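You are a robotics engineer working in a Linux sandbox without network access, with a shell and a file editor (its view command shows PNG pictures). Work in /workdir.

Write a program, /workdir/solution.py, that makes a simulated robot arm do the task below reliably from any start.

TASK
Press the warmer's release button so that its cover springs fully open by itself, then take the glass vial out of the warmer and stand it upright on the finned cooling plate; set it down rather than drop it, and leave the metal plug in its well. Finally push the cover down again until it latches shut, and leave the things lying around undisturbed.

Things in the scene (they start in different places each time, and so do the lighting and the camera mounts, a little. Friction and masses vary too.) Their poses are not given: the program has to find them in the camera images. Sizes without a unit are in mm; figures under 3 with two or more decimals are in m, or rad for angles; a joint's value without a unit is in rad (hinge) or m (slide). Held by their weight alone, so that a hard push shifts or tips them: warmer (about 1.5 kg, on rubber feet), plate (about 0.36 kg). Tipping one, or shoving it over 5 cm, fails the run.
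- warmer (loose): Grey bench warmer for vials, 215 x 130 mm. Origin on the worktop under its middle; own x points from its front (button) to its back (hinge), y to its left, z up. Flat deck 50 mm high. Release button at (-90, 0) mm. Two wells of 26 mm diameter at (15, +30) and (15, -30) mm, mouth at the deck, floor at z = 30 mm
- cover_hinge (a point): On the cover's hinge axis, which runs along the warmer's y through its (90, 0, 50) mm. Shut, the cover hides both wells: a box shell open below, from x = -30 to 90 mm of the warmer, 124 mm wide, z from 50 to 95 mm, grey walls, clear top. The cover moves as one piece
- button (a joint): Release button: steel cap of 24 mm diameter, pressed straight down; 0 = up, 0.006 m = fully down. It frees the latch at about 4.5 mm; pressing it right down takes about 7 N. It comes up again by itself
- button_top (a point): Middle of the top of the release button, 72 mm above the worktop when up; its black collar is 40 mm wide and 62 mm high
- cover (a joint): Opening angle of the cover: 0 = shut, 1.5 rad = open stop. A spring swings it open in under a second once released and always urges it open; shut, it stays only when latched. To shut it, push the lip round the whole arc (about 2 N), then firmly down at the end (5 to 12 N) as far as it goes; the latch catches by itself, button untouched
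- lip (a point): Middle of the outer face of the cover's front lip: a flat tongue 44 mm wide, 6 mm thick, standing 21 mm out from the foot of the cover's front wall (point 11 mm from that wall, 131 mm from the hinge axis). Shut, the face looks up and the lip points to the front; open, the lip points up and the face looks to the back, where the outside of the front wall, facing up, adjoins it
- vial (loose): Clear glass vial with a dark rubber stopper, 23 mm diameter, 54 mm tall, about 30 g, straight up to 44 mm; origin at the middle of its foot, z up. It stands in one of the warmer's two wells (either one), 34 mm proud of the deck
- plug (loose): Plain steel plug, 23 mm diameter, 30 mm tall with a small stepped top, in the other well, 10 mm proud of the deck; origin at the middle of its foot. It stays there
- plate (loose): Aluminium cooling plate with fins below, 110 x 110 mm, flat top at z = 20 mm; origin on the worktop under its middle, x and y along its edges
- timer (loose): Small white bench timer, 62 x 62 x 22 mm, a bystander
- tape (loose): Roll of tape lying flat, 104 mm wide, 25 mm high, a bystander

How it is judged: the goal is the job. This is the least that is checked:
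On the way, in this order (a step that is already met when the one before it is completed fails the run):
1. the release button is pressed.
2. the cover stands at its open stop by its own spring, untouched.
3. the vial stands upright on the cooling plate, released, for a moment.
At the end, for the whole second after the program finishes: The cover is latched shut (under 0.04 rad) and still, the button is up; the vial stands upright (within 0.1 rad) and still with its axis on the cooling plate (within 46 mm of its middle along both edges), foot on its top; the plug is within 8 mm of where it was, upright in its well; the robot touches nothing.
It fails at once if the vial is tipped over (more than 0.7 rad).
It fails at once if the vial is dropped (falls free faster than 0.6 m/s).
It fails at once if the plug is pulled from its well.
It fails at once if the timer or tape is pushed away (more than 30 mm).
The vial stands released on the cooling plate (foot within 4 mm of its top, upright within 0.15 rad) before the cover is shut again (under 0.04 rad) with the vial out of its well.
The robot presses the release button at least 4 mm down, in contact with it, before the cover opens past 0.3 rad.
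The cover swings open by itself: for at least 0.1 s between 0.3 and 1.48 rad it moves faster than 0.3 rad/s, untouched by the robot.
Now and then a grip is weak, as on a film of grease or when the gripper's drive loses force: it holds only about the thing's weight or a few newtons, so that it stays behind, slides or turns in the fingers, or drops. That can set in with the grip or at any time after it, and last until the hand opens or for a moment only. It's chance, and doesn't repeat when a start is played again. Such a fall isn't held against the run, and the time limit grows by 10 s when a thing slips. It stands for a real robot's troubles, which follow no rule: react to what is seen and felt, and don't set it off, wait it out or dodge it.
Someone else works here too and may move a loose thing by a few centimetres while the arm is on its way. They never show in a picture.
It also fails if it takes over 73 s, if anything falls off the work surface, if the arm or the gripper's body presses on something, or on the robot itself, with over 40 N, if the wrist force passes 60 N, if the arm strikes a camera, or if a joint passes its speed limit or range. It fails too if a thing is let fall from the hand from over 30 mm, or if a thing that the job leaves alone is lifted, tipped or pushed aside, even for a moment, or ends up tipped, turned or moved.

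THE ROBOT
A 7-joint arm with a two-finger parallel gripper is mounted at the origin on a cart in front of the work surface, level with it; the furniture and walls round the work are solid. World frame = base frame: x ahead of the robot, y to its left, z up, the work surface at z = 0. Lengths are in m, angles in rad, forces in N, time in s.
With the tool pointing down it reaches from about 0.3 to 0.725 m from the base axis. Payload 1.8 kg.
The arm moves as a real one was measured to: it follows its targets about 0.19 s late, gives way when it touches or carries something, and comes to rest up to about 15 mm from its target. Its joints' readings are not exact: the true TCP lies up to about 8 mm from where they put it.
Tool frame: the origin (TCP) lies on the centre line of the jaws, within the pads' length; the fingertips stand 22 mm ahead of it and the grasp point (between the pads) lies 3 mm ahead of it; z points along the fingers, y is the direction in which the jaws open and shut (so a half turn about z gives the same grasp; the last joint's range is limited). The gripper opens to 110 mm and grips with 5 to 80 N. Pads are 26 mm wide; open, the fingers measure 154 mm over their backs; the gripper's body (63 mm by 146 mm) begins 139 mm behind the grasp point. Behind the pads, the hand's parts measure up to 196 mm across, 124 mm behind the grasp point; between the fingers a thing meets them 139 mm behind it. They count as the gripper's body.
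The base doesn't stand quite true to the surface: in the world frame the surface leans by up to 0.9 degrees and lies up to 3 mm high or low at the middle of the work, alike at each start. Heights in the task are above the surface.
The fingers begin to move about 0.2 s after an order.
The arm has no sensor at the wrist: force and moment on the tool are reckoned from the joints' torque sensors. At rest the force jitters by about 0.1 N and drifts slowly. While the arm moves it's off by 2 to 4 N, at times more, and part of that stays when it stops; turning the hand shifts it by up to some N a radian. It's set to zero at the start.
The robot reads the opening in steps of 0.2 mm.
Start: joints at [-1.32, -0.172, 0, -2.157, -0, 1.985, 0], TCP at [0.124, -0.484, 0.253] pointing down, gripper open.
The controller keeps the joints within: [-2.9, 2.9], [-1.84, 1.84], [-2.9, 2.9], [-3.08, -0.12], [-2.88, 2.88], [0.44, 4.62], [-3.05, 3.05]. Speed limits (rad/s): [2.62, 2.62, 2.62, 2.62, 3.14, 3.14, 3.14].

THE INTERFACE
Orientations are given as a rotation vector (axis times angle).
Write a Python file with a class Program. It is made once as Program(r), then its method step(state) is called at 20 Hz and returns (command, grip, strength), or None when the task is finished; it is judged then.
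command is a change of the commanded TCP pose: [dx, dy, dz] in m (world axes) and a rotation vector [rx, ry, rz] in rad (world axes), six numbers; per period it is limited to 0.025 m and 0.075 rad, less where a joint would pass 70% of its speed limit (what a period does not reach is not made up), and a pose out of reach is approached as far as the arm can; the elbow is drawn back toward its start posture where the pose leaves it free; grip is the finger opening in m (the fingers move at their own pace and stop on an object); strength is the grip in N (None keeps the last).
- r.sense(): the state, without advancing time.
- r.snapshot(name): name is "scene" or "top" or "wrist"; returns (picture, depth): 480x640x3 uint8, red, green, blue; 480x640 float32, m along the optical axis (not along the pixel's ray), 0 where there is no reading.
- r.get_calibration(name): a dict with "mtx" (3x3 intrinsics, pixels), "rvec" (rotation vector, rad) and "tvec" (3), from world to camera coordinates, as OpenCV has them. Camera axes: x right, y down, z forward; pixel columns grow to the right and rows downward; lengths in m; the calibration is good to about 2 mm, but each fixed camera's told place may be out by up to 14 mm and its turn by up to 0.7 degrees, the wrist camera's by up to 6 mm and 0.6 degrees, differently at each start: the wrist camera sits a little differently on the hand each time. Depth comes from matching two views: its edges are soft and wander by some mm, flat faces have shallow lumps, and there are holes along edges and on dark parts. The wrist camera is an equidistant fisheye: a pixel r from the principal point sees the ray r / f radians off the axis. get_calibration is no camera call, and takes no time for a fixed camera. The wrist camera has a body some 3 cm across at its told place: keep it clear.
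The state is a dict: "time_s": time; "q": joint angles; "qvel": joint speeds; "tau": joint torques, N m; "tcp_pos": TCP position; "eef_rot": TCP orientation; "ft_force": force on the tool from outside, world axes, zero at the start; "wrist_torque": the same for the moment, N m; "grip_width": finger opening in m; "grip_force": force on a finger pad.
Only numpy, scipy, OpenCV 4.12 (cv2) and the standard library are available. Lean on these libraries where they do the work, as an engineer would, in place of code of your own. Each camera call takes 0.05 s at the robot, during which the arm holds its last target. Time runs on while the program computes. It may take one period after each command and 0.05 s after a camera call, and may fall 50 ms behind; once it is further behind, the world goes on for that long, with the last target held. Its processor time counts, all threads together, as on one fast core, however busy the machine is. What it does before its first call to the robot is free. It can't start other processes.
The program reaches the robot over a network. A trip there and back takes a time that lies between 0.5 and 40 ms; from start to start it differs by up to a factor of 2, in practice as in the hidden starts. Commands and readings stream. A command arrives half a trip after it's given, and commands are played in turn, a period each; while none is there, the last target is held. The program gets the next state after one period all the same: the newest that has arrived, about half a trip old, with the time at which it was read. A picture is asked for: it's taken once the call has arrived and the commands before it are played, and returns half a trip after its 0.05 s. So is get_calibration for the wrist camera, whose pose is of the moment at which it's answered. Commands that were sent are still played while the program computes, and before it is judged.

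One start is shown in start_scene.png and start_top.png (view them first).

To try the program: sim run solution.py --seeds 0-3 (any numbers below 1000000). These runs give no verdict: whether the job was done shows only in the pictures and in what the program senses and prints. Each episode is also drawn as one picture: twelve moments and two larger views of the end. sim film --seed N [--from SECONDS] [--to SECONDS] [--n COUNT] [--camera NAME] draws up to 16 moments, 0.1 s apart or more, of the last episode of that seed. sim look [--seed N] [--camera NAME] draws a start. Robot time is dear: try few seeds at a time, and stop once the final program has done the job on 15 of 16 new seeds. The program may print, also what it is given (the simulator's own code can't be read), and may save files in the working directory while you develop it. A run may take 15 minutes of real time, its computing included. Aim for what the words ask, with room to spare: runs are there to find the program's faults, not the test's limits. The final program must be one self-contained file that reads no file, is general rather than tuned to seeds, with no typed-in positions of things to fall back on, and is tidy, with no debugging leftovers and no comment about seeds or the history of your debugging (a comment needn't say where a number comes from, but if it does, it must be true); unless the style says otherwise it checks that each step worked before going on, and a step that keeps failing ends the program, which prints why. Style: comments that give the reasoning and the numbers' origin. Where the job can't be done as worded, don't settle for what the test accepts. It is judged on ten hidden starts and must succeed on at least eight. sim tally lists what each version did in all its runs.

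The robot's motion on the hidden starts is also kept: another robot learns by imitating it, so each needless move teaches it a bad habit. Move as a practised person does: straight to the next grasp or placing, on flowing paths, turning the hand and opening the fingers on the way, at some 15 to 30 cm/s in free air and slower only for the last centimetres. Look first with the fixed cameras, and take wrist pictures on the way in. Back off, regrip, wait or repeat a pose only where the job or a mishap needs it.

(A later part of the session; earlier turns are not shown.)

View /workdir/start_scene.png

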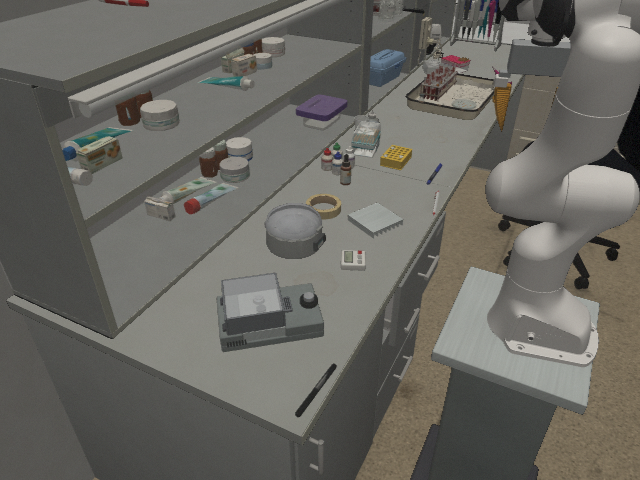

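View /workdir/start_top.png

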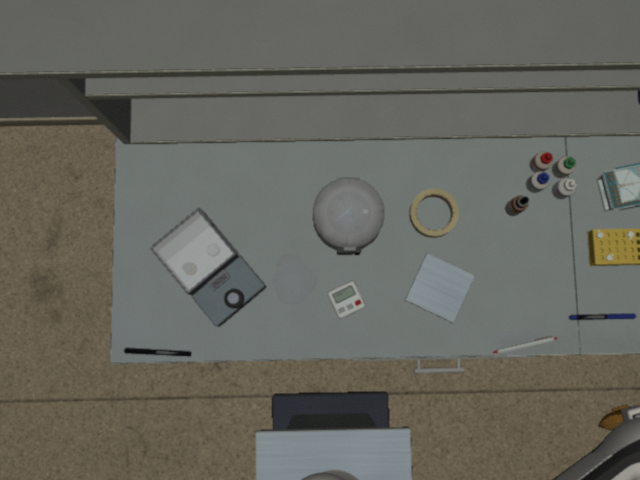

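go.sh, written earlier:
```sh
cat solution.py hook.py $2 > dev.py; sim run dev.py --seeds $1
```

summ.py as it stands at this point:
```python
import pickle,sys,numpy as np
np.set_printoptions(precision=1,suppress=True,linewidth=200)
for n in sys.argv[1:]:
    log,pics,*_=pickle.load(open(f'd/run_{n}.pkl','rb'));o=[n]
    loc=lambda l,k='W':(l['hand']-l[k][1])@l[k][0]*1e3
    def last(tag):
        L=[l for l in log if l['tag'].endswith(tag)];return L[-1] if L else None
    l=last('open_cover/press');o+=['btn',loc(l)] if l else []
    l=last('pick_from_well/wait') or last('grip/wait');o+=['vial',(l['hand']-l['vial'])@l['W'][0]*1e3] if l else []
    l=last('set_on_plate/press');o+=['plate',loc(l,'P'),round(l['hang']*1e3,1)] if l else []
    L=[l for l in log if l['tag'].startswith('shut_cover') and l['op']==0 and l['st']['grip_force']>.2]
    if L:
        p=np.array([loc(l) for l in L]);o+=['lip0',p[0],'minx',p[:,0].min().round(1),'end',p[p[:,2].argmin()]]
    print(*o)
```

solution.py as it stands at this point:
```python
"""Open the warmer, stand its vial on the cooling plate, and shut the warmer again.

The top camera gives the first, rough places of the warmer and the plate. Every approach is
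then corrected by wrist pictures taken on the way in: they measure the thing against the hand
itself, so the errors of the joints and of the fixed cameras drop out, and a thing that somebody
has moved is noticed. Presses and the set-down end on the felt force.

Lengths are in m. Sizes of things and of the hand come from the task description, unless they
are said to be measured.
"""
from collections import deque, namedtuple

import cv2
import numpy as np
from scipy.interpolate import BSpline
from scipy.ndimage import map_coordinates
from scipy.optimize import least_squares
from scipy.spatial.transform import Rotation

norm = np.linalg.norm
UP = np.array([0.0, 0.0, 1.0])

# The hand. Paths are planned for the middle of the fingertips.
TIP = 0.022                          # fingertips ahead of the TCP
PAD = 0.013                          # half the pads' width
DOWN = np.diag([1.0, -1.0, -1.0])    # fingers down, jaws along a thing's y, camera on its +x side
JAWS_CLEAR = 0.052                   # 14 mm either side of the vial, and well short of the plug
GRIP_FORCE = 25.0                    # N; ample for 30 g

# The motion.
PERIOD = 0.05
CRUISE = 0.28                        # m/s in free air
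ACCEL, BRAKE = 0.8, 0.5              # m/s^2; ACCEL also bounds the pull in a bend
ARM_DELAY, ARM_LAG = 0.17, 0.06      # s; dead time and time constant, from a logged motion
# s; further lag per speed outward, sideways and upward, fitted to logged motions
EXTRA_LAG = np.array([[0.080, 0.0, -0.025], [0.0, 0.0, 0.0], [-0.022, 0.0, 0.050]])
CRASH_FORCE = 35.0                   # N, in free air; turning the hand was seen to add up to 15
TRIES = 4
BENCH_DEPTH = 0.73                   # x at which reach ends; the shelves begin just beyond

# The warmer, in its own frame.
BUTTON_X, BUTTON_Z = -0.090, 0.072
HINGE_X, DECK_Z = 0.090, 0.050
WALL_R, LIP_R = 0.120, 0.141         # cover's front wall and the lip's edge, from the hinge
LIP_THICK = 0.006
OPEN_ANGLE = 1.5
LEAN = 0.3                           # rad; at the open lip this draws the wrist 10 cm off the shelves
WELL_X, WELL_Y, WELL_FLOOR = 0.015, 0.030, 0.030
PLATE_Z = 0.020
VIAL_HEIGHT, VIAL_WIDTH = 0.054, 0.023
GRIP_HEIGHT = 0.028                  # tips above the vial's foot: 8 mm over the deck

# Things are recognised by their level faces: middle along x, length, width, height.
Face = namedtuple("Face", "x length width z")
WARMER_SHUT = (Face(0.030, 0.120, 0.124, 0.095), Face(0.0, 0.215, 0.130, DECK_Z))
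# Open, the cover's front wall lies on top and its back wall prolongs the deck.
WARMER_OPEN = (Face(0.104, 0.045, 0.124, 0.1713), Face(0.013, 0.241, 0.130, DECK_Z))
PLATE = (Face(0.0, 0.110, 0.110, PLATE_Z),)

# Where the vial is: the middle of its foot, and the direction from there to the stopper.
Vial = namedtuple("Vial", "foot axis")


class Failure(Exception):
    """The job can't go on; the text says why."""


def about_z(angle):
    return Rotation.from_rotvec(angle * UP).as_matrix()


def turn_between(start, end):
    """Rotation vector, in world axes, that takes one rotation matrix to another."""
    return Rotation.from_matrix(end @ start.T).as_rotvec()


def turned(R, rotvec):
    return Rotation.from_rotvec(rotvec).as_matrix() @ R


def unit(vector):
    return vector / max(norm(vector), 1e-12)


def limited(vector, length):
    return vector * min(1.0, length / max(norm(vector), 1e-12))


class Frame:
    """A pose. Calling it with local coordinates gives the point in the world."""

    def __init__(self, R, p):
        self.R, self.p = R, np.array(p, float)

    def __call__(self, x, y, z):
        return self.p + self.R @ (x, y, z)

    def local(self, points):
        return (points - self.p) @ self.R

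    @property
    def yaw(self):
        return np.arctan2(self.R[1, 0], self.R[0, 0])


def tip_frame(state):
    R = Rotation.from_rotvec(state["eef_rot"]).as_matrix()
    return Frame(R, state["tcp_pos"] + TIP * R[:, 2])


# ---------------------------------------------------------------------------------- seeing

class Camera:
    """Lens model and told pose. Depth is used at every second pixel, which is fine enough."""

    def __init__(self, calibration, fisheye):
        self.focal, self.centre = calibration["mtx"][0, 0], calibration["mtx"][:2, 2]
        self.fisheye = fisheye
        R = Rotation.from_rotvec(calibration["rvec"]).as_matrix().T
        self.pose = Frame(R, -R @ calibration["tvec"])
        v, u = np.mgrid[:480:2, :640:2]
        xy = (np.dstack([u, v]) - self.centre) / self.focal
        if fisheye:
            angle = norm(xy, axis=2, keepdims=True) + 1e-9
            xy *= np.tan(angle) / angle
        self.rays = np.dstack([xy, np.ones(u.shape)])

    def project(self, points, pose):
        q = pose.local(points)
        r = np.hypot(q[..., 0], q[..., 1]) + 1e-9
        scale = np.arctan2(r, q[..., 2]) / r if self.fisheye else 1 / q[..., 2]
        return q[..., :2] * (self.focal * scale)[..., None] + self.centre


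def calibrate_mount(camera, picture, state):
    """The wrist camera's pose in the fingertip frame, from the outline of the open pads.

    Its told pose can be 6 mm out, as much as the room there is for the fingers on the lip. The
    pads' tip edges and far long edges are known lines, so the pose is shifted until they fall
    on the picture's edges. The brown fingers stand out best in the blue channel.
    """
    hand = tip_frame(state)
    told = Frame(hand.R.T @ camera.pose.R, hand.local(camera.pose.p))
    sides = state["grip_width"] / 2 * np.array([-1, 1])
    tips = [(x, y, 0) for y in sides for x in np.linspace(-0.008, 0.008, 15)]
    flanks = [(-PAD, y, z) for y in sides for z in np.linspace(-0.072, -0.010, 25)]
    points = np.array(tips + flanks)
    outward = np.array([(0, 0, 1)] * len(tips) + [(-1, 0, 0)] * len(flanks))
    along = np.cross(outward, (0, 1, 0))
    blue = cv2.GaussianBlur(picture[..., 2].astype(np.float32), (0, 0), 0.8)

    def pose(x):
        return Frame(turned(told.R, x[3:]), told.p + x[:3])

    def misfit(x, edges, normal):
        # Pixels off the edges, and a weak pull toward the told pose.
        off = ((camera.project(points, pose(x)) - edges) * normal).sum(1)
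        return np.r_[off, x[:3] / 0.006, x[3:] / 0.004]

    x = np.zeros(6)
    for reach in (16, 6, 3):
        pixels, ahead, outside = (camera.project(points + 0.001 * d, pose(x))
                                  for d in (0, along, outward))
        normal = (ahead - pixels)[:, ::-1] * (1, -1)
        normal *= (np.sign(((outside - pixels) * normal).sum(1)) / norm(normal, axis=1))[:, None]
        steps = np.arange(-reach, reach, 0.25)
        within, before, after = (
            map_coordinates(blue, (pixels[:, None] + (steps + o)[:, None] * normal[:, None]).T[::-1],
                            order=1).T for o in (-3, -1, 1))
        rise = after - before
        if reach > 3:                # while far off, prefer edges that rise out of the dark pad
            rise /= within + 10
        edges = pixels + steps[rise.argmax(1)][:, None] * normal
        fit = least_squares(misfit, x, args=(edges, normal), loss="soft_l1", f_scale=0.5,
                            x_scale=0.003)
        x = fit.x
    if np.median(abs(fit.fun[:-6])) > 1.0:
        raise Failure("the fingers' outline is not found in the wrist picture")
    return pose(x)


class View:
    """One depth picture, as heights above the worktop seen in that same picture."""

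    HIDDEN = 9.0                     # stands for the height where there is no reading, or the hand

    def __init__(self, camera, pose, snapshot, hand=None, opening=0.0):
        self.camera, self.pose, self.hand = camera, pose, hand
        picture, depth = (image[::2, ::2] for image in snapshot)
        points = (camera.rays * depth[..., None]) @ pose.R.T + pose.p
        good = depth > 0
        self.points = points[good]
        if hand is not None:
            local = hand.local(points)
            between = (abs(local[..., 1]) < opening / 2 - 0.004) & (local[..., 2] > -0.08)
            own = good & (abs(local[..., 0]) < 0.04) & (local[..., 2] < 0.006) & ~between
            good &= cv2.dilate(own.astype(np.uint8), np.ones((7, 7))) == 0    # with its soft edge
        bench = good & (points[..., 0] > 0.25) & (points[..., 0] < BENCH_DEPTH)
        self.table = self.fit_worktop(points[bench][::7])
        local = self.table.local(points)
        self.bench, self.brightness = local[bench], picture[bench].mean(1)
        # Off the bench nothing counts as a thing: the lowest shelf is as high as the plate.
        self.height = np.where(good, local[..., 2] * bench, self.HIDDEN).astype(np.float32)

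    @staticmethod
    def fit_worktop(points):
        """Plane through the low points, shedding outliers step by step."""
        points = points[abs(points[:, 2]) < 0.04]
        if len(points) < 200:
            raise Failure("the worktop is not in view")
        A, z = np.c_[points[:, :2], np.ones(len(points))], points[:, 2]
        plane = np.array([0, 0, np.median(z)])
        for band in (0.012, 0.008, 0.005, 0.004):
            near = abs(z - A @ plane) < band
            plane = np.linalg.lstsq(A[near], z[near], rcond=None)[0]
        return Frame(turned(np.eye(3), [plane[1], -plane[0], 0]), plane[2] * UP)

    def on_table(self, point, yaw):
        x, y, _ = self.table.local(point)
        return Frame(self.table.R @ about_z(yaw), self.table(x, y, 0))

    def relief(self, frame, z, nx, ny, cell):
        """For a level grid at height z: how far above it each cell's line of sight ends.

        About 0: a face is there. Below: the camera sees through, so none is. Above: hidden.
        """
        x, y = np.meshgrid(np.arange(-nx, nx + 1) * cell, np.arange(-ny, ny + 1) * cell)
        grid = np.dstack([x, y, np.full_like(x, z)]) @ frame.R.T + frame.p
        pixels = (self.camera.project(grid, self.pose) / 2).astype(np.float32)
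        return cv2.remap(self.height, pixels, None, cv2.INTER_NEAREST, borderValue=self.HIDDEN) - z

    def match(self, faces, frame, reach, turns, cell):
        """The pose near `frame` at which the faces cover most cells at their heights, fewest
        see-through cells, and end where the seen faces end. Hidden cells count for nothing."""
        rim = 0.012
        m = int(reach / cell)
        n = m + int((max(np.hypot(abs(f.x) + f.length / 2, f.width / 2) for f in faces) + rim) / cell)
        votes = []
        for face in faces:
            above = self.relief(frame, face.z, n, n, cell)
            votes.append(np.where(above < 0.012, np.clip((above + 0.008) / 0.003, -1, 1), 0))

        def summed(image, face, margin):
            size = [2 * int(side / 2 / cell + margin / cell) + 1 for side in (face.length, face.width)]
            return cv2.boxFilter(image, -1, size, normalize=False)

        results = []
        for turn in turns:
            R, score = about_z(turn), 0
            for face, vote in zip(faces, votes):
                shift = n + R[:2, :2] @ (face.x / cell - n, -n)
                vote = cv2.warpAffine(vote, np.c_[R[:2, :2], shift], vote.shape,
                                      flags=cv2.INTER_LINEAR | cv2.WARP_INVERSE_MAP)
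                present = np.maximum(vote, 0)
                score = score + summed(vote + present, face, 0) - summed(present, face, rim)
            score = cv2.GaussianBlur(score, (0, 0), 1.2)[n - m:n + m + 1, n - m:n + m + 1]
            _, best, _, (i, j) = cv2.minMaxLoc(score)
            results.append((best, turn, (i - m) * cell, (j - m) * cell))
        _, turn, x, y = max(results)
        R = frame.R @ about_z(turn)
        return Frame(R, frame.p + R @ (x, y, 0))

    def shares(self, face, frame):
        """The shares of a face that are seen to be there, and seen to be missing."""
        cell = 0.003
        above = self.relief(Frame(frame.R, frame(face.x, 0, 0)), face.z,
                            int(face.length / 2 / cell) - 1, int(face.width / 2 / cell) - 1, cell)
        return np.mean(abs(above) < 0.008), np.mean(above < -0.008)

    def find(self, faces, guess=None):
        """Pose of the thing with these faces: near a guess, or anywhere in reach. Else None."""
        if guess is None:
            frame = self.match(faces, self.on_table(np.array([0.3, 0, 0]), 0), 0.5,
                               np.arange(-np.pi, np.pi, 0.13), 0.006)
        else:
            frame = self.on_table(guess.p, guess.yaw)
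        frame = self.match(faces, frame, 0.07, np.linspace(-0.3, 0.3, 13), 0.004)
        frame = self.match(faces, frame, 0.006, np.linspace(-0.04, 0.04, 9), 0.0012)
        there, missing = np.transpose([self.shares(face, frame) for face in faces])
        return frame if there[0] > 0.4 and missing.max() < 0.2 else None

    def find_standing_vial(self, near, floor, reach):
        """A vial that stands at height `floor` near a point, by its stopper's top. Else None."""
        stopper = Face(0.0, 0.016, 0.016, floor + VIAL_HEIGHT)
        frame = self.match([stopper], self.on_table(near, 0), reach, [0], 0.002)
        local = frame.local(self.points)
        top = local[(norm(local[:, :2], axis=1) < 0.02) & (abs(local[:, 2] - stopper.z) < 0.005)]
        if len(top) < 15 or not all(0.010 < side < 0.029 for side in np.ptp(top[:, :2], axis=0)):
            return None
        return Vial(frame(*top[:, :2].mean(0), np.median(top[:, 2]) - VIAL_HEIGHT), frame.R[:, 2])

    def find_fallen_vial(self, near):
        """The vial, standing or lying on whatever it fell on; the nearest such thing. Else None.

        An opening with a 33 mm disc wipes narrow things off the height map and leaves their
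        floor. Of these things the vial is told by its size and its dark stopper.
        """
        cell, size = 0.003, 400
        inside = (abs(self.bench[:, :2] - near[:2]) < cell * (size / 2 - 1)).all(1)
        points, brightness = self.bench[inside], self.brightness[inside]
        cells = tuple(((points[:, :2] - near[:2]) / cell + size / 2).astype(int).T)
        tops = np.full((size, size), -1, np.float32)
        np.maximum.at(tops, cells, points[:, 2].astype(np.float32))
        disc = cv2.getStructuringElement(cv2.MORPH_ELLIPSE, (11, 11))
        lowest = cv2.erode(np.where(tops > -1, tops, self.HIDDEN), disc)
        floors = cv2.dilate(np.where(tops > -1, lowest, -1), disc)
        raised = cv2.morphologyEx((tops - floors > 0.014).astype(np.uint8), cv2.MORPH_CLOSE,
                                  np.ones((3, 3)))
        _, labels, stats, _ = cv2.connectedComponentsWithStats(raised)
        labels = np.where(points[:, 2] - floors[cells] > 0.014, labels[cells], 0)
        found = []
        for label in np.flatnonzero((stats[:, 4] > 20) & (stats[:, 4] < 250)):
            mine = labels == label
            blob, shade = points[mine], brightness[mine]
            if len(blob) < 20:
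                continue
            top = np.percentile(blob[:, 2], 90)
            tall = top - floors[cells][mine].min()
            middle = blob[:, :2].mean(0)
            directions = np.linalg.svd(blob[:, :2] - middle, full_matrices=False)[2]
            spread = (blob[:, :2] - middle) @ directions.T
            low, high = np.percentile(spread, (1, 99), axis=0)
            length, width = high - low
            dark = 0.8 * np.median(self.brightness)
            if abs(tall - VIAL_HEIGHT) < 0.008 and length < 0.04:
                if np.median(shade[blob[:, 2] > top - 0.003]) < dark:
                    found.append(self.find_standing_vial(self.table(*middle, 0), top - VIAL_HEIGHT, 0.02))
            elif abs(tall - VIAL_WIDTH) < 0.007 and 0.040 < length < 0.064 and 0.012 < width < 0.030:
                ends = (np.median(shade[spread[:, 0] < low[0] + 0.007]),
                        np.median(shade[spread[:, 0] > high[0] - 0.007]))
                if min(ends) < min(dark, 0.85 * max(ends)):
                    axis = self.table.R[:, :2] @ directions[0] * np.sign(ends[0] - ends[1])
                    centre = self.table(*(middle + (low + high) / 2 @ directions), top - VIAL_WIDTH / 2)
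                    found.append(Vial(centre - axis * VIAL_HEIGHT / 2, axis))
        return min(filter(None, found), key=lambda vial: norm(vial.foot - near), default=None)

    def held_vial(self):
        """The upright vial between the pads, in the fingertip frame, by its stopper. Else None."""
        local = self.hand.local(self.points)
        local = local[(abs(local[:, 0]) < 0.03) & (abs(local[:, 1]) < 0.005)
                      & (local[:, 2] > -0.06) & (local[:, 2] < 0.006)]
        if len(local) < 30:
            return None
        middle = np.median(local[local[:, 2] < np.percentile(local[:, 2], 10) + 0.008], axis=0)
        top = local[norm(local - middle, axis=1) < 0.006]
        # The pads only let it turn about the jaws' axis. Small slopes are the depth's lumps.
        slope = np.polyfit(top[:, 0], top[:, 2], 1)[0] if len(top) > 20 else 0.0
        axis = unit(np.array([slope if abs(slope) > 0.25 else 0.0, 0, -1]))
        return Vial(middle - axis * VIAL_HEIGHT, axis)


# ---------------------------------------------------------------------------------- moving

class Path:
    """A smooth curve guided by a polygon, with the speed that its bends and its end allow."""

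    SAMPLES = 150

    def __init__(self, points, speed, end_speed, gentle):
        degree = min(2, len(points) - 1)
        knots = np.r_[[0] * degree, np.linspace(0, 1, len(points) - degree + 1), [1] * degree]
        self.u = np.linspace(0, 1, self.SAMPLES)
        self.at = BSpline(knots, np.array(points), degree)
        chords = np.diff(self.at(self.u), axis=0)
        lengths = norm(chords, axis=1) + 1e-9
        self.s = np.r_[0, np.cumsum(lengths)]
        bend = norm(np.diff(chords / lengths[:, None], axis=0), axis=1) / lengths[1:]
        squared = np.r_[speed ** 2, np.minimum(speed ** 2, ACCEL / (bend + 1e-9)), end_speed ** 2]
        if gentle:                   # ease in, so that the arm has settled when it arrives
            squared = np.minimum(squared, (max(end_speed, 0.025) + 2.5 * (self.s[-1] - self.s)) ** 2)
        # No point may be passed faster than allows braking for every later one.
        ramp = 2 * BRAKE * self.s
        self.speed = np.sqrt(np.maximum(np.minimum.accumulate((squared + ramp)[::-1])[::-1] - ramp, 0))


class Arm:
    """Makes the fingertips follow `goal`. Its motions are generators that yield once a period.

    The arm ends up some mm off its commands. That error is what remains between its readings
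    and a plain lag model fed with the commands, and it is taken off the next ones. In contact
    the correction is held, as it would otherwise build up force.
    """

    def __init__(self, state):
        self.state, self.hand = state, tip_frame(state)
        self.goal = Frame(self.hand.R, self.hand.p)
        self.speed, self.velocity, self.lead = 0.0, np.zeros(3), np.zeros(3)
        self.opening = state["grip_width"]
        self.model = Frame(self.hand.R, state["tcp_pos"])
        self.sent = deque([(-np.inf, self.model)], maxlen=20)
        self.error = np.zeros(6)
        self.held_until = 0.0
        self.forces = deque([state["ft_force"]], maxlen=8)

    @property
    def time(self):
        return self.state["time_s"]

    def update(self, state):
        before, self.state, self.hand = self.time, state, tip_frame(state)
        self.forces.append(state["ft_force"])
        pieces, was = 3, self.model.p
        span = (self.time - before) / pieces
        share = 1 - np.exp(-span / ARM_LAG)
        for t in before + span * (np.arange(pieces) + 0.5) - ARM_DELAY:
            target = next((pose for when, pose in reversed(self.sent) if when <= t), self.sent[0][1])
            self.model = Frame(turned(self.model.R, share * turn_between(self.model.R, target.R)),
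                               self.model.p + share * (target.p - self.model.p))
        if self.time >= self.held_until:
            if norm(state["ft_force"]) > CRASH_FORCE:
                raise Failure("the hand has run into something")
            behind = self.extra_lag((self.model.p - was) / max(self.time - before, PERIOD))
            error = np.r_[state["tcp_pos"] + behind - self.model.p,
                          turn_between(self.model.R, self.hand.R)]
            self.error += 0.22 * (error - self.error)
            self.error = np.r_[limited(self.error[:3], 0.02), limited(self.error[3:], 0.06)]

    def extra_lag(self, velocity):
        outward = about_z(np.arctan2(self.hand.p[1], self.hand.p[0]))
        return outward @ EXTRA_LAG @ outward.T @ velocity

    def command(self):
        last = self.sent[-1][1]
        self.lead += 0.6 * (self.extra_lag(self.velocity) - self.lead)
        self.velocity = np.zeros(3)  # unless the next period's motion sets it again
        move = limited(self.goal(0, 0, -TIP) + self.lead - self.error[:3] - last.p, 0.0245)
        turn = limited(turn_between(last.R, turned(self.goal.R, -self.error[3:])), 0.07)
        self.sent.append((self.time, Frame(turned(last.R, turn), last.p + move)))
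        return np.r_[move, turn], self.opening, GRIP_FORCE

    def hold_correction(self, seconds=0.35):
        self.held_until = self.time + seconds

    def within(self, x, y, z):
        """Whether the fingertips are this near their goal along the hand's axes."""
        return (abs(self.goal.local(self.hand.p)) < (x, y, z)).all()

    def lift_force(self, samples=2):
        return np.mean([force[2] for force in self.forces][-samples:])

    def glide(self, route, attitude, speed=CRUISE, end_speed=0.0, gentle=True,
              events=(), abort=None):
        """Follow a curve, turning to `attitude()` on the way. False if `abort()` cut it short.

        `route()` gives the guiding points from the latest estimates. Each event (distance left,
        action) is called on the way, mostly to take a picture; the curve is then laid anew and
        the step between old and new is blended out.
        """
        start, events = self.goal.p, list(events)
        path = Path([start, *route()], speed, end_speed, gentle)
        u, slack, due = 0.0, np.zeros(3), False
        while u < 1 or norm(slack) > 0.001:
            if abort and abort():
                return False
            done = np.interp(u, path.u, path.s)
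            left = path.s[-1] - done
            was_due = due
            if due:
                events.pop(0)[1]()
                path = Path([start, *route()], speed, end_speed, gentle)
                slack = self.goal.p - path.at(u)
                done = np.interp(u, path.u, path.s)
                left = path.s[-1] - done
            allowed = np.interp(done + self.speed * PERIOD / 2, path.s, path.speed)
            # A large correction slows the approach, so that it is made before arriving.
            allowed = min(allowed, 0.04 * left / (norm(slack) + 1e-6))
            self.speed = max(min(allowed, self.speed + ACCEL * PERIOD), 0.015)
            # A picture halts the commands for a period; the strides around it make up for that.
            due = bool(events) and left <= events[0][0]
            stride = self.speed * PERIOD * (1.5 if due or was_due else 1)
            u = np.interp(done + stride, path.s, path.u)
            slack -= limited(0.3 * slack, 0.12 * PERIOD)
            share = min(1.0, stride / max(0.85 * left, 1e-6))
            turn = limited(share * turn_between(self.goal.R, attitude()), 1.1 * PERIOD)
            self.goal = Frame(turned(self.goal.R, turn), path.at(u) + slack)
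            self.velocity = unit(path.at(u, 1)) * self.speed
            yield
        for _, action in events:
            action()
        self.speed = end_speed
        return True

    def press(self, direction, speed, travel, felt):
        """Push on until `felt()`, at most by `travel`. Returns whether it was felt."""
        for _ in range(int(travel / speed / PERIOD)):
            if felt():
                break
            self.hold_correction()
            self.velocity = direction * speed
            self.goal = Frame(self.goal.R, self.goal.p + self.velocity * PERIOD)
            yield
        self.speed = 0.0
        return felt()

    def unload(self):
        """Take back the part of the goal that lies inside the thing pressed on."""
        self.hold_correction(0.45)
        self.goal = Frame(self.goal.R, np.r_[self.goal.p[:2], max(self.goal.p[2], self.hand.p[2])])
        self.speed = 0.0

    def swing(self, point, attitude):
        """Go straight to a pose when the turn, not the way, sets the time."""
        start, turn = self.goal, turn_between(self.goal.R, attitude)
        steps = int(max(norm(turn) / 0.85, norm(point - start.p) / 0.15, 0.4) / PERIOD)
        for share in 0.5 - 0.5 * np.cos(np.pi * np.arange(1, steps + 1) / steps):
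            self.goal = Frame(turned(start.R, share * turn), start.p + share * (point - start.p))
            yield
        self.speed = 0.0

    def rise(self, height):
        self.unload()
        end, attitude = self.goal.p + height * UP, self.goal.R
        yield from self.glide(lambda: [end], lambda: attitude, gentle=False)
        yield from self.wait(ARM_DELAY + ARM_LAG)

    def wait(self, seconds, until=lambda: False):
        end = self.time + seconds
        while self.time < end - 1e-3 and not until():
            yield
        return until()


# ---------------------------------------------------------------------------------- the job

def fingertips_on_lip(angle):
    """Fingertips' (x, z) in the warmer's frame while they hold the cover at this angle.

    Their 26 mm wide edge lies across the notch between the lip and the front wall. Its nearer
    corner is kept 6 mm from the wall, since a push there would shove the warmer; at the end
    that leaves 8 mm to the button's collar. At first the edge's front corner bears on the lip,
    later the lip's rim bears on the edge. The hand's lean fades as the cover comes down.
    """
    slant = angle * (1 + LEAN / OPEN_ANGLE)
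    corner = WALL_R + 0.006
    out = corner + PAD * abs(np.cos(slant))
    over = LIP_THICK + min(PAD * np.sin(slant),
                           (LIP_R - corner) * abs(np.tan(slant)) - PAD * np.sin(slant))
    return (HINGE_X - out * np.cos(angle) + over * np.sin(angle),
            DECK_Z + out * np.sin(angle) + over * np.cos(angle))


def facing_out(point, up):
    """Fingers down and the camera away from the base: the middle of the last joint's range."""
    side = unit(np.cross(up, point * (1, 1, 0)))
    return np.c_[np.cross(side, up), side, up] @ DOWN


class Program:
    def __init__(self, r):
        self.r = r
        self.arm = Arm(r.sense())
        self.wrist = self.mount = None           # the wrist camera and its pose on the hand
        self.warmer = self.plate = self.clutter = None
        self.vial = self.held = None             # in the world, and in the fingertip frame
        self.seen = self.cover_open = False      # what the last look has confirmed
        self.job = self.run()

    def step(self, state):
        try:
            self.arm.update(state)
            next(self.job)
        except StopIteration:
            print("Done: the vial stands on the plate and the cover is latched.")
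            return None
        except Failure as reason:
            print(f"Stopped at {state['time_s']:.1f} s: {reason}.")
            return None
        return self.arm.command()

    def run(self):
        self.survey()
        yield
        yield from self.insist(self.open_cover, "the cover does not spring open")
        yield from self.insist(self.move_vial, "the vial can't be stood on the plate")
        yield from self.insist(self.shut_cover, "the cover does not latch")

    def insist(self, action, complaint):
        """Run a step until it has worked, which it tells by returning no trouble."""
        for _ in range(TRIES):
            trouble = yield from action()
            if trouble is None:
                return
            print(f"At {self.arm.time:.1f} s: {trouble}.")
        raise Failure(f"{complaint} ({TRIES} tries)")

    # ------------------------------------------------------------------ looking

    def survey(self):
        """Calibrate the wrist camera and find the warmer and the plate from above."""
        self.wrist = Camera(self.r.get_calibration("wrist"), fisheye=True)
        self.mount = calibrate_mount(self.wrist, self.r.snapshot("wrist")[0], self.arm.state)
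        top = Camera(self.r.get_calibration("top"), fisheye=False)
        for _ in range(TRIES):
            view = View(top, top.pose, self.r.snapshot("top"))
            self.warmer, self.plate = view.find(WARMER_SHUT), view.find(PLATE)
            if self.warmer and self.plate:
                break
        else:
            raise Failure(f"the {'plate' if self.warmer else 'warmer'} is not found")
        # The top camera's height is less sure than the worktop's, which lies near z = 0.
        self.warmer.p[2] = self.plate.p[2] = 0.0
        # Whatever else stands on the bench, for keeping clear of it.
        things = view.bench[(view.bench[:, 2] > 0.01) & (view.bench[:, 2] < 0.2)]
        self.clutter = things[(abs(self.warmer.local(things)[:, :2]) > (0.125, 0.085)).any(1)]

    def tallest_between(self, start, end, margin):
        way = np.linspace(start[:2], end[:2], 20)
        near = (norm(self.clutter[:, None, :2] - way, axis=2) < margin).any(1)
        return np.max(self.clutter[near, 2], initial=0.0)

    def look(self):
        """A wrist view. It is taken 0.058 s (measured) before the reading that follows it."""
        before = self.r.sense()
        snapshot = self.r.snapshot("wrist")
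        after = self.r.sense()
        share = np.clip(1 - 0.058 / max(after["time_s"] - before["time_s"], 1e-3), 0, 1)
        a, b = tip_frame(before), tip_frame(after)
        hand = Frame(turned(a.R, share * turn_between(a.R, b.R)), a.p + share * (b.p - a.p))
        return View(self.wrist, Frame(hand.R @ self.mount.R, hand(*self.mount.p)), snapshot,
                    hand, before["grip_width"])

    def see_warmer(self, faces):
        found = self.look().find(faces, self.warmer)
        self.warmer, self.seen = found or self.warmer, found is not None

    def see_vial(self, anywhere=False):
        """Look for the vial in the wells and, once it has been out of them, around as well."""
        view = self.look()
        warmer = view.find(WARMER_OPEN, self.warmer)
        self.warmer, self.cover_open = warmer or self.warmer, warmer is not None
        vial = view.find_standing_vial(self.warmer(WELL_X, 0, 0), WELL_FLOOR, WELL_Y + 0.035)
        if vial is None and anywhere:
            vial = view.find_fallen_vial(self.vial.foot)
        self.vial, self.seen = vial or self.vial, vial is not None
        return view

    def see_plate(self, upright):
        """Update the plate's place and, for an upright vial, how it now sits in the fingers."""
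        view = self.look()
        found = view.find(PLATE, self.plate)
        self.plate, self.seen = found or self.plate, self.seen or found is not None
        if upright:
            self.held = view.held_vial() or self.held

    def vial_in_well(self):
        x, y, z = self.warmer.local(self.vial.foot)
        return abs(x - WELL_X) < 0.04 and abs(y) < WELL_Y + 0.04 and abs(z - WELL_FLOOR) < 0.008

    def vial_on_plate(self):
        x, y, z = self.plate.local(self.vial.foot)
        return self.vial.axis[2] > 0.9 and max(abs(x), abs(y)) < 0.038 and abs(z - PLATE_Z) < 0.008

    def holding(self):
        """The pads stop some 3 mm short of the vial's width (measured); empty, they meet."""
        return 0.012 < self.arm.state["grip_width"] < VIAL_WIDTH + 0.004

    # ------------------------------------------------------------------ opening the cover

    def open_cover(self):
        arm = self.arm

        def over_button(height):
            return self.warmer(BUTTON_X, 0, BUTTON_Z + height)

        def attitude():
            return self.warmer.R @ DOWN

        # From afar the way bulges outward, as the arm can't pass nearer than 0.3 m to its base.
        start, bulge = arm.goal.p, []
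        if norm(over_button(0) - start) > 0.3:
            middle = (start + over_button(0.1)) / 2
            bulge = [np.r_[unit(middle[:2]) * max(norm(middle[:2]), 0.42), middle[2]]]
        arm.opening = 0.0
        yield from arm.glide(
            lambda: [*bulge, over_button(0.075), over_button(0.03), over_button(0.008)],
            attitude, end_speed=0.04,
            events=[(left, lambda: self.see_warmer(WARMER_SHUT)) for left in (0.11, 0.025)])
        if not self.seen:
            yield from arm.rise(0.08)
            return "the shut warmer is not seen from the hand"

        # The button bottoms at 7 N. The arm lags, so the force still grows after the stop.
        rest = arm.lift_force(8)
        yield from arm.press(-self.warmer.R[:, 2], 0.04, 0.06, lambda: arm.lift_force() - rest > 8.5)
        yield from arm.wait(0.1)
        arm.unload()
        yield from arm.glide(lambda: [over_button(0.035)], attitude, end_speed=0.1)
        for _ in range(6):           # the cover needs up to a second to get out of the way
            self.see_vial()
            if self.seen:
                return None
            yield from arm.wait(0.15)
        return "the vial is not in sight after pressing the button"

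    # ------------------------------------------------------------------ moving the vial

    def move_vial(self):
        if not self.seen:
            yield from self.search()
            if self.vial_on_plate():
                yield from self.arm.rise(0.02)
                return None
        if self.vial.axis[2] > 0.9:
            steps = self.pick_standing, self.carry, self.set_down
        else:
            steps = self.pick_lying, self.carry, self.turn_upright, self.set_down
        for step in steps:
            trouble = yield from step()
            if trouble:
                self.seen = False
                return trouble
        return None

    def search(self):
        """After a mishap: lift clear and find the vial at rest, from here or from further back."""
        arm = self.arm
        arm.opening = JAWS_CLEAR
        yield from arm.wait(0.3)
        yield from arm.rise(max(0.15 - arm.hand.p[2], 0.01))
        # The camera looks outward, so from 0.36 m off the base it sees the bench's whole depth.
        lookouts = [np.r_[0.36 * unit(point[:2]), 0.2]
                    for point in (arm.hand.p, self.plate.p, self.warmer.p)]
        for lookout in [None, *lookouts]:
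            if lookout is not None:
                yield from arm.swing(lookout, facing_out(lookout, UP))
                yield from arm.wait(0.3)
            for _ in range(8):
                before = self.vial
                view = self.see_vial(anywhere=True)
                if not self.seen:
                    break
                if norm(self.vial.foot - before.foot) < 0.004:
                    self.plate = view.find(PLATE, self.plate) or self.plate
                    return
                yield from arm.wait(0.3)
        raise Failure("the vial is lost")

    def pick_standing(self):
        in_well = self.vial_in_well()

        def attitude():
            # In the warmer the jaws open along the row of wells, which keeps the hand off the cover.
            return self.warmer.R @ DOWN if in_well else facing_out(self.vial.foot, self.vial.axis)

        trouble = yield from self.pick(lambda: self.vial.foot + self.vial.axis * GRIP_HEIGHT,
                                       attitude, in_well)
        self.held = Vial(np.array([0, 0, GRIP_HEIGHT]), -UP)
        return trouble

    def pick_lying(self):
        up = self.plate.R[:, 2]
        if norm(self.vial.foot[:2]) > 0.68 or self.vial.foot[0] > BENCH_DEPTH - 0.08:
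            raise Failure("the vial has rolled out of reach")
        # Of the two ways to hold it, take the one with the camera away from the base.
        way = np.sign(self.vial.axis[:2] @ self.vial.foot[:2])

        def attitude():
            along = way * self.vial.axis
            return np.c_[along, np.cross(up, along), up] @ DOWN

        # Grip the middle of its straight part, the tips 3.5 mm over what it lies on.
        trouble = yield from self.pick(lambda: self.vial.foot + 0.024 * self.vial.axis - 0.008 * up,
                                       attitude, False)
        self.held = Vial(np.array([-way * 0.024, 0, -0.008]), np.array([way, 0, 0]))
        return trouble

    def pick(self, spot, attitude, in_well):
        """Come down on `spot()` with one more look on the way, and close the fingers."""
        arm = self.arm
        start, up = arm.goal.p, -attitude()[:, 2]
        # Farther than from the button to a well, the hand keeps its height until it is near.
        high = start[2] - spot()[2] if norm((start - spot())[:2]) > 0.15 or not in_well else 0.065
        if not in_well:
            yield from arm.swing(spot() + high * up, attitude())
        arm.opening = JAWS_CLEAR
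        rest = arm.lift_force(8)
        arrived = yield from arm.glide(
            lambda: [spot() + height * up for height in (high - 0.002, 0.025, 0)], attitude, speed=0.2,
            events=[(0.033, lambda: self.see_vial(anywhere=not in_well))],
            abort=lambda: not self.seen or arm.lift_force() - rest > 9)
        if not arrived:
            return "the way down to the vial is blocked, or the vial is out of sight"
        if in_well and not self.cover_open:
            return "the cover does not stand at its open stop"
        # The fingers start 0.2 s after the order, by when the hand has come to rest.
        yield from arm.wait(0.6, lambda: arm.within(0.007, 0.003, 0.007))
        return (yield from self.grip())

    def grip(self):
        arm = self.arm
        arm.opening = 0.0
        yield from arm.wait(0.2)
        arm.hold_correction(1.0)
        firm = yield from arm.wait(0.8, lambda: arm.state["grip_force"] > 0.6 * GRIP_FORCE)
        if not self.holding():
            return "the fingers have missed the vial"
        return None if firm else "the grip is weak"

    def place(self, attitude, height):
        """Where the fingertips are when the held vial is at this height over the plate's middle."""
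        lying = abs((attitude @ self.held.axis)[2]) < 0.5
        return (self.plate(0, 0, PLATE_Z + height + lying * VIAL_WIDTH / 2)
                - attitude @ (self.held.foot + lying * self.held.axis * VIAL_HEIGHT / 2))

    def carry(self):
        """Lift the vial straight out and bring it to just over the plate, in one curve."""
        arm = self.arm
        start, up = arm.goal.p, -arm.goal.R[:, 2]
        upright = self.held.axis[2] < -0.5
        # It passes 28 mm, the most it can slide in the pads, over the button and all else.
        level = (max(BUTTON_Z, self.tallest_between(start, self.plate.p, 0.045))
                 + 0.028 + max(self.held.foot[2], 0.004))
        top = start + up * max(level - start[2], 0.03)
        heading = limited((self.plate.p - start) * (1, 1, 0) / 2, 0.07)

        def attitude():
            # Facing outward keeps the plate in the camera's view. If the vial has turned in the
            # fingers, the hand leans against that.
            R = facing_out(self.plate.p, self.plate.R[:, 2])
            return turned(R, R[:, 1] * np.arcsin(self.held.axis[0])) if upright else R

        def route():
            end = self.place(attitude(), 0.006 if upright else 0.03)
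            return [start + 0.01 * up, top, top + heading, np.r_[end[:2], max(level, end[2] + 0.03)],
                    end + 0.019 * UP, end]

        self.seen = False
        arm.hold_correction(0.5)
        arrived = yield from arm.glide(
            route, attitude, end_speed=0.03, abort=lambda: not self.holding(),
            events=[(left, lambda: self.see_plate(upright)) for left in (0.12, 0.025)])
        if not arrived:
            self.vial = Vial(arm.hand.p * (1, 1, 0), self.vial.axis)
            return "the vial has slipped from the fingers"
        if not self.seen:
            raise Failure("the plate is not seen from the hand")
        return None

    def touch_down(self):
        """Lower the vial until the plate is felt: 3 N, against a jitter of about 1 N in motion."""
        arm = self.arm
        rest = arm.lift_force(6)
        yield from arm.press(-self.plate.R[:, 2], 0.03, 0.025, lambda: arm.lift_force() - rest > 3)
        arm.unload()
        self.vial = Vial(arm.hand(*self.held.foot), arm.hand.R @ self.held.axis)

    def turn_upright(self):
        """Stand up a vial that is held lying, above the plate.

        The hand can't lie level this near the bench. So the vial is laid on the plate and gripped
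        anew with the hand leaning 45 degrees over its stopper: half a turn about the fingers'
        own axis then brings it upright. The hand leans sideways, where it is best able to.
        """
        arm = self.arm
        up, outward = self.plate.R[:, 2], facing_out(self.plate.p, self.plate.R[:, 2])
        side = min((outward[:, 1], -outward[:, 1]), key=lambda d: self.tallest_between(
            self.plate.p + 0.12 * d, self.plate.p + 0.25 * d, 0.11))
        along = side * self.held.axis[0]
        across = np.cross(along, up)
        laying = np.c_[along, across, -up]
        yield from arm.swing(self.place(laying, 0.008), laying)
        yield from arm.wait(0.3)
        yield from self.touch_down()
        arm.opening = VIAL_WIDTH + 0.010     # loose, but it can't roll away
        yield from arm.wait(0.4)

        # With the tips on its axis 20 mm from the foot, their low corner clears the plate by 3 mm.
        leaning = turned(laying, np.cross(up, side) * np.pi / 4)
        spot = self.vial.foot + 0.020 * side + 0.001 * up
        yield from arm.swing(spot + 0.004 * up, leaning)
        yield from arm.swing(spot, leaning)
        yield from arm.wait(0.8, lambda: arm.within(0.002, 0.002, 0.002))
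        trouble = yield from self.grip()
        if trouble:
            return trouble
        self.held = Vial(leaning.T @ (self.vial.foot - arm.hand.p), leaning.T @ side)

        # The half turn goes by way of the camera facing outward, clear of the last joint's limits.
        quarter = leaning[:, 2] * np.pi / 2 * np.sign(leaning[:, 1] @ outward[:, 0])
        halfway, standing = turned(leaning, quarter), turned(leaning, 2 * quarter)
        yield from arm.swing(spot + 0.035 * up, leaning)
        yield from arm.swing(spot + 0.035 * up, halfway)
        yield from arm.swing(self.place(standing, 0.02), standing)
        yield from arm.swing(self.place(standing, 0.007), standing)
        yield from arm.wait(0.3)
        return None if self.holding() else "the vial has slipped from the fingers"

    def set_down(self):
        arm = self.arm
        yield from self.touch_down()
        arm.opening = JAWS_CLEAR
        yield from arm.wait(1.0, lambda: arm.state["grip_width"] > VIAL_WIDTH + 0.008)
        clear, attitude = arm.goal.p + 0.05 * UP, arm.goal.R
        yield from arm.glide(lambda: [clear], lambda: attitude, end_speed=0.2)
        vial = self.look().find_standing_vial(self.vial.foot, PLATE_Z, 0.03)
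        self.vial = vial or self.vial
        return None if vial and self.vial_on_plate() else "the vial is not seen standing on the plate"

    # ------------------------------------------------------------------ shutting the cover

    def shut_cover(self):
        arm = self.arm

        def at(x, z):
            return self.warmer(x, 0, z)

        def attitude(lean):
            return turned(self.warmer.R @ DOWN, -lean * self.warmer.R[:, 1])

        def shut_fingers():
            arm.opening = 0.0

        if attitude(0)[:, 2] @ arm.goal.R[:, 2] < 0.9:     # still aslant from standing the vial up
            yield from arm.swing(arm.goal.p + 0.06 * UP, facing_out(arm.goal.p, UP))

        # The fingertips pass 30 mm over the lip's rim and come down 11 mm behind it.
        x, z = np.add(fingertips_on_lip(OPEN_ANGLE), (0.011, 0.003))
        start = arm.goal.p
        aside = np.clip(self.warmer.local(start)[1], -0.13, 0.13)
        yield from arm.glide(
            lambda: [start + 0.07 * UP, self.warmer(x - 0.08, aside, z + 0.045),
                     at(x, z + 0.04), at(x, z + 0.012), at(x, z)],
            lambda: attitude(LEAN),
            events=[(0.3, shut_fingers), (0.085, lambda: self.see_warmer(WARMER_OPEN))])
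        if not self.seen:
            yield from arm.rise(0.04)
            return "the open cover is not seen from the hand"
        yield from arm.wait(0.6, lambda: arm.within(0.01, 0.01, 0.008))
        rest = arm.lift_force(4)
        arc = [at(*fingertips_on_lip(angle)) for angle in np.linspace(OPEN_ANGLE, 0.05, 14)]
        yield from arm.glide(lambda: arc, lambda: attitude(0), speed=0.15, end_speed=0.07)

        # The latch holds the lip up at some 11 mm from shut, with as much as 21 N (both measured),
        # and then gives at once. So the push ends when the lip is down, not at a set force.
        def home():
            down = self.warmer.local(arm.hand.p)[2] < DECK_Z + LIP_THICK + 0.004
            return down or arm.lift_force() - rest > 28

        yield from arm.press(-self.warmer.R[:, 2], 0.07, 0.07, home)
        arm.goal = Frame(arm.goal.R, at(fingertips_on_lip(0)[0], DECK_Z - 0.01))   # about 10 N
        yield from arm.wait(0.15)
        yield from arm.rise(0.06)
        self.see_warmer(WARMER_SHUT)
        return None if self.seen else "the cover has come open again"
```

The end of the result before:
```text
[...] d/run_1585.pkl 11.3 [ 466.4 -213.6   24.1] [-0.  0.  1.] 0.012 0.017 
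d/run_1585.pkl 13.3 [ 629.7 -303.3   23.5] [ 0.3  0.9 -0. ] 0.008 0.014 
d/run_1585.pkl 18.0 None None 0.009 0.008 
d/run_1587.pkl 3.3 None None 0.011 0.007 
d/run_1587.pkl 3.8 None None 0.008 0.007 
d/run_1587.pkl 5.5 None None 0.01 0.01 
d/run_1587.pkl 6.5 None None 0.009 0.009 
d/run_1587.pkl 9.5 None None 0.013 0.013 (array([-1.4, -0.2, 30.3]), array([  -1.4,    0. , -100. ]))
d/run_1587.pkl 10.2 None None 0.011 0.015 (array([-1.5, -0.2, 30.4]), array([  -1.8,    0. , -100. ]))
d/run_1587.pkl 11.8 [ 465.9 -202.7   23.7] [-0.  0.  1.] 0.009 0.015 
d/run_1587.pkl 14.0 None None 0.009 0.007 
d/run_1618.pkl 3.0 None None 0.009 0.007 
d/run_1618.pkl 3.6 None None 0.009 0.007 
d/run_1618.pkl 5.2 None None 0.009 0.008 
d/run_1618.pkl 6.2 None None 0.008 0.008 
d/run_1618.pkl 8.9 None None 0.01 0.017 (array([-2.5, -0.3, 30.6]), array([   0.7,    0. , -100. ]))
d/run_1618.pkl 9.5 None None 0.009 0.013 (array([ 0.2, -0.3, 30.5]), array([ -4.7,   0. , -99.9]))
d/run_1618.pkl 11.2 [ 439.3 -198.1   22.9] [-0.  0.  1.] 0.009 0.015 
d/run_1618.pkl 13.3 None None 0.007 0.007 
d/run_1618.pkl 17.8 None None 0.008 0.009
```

```bash
cd /workdir; sed -i 's/if abs(slope) > 0.25 else/if abs(slope) > 0.15 else/; s/dark = 0.8 \* np.median/dark = 0.75 * np.median/' solution.py
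sed -i "s#last('pick_from_well/wait') or last('grip/wait')#last('grip/wait')#; s#set_on_plate/press#touch_down/press#" summ.py
cat > drop.py <<'E'

_Q=Program
class Program(_Q):
    n=0;k=0
    def step(s,st):
        o=super().step(st)
        if o is not None and 'carry' in s.log[-1]['tag']: s.n+=1
        when=[7,14,22,30,38,46][int(s.mount.p[1]*-2e3)%6] if not AT else AT
        if o is not None and s.n>=when and s.k<5:
            if s.k==0:print('forced drop',when,st['time_s'])
            s.k+=1;return o[0],.0255,o[2]
        return o
AT=26
E
bash go.sh 5,8 | tee out.txt | grep -v drawn; python3 summ.py $(awk '/ log /{print $2}' out.txt); bash go.sh 4 drop.py
```

```text
seed 5: ran (19.72 s, 0.21 s of it while the program computed)
  peaks (forces smoothed over 0.04 s; joint_speed as a share of its limit): {'wrist_N': 33.35, 'joint_speed': 0.28}
  printed:
    Done: the vial stands on the plate and the cover is latched.
    log 1937
seed 8: ran (20.07 s, 0.1 s of it while the program computed)
  peaks (forces smoothed over 0.04 s; joint_speed as a share of its limit): {'wrist_N': 29.1, 'joint_speed': 0.25}; upsets: ['plate was moved 16 mm at 9.5 s']
  printed:
    Done: the vial stands on the plate and the cover is latched.
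    log 1939
2 run
1937 btn [-88.9   0.6  67.2] vial [ 2.7 -0.1 28.7] plate [-4.1 -5.8 47.8] 29.1 lip0 [103.4   0.1 177.6] minx -55.7 end [-53.4   0.5  53. ]
1939 btn [-88.6   0.   67.4] vial [ 2.5 -0.3 30.7] plate [-7.   3.  46.3] 30.7 lip0 [102.7  -0.1 178.2] minx -54.1 end [-52.   -0.8  50.4]
seed 4: ran (15.52 s, 0.26 s of it while the program computed)
  peaks (forces smoothed over 0.04 s; joint_speed as a share of its limit): {'wrist_N': 15.21, 'joint_speed': 0.29}
  printed:
    forced drop 26 8.4583
    At 9.0 s: the vial has slipped from the fingers.
    Stopped at 14.0 s: the vial is lost.
    log 1984
seed 4 drawn, picture: /workdir/pics/film_38_4.png
1 run
```

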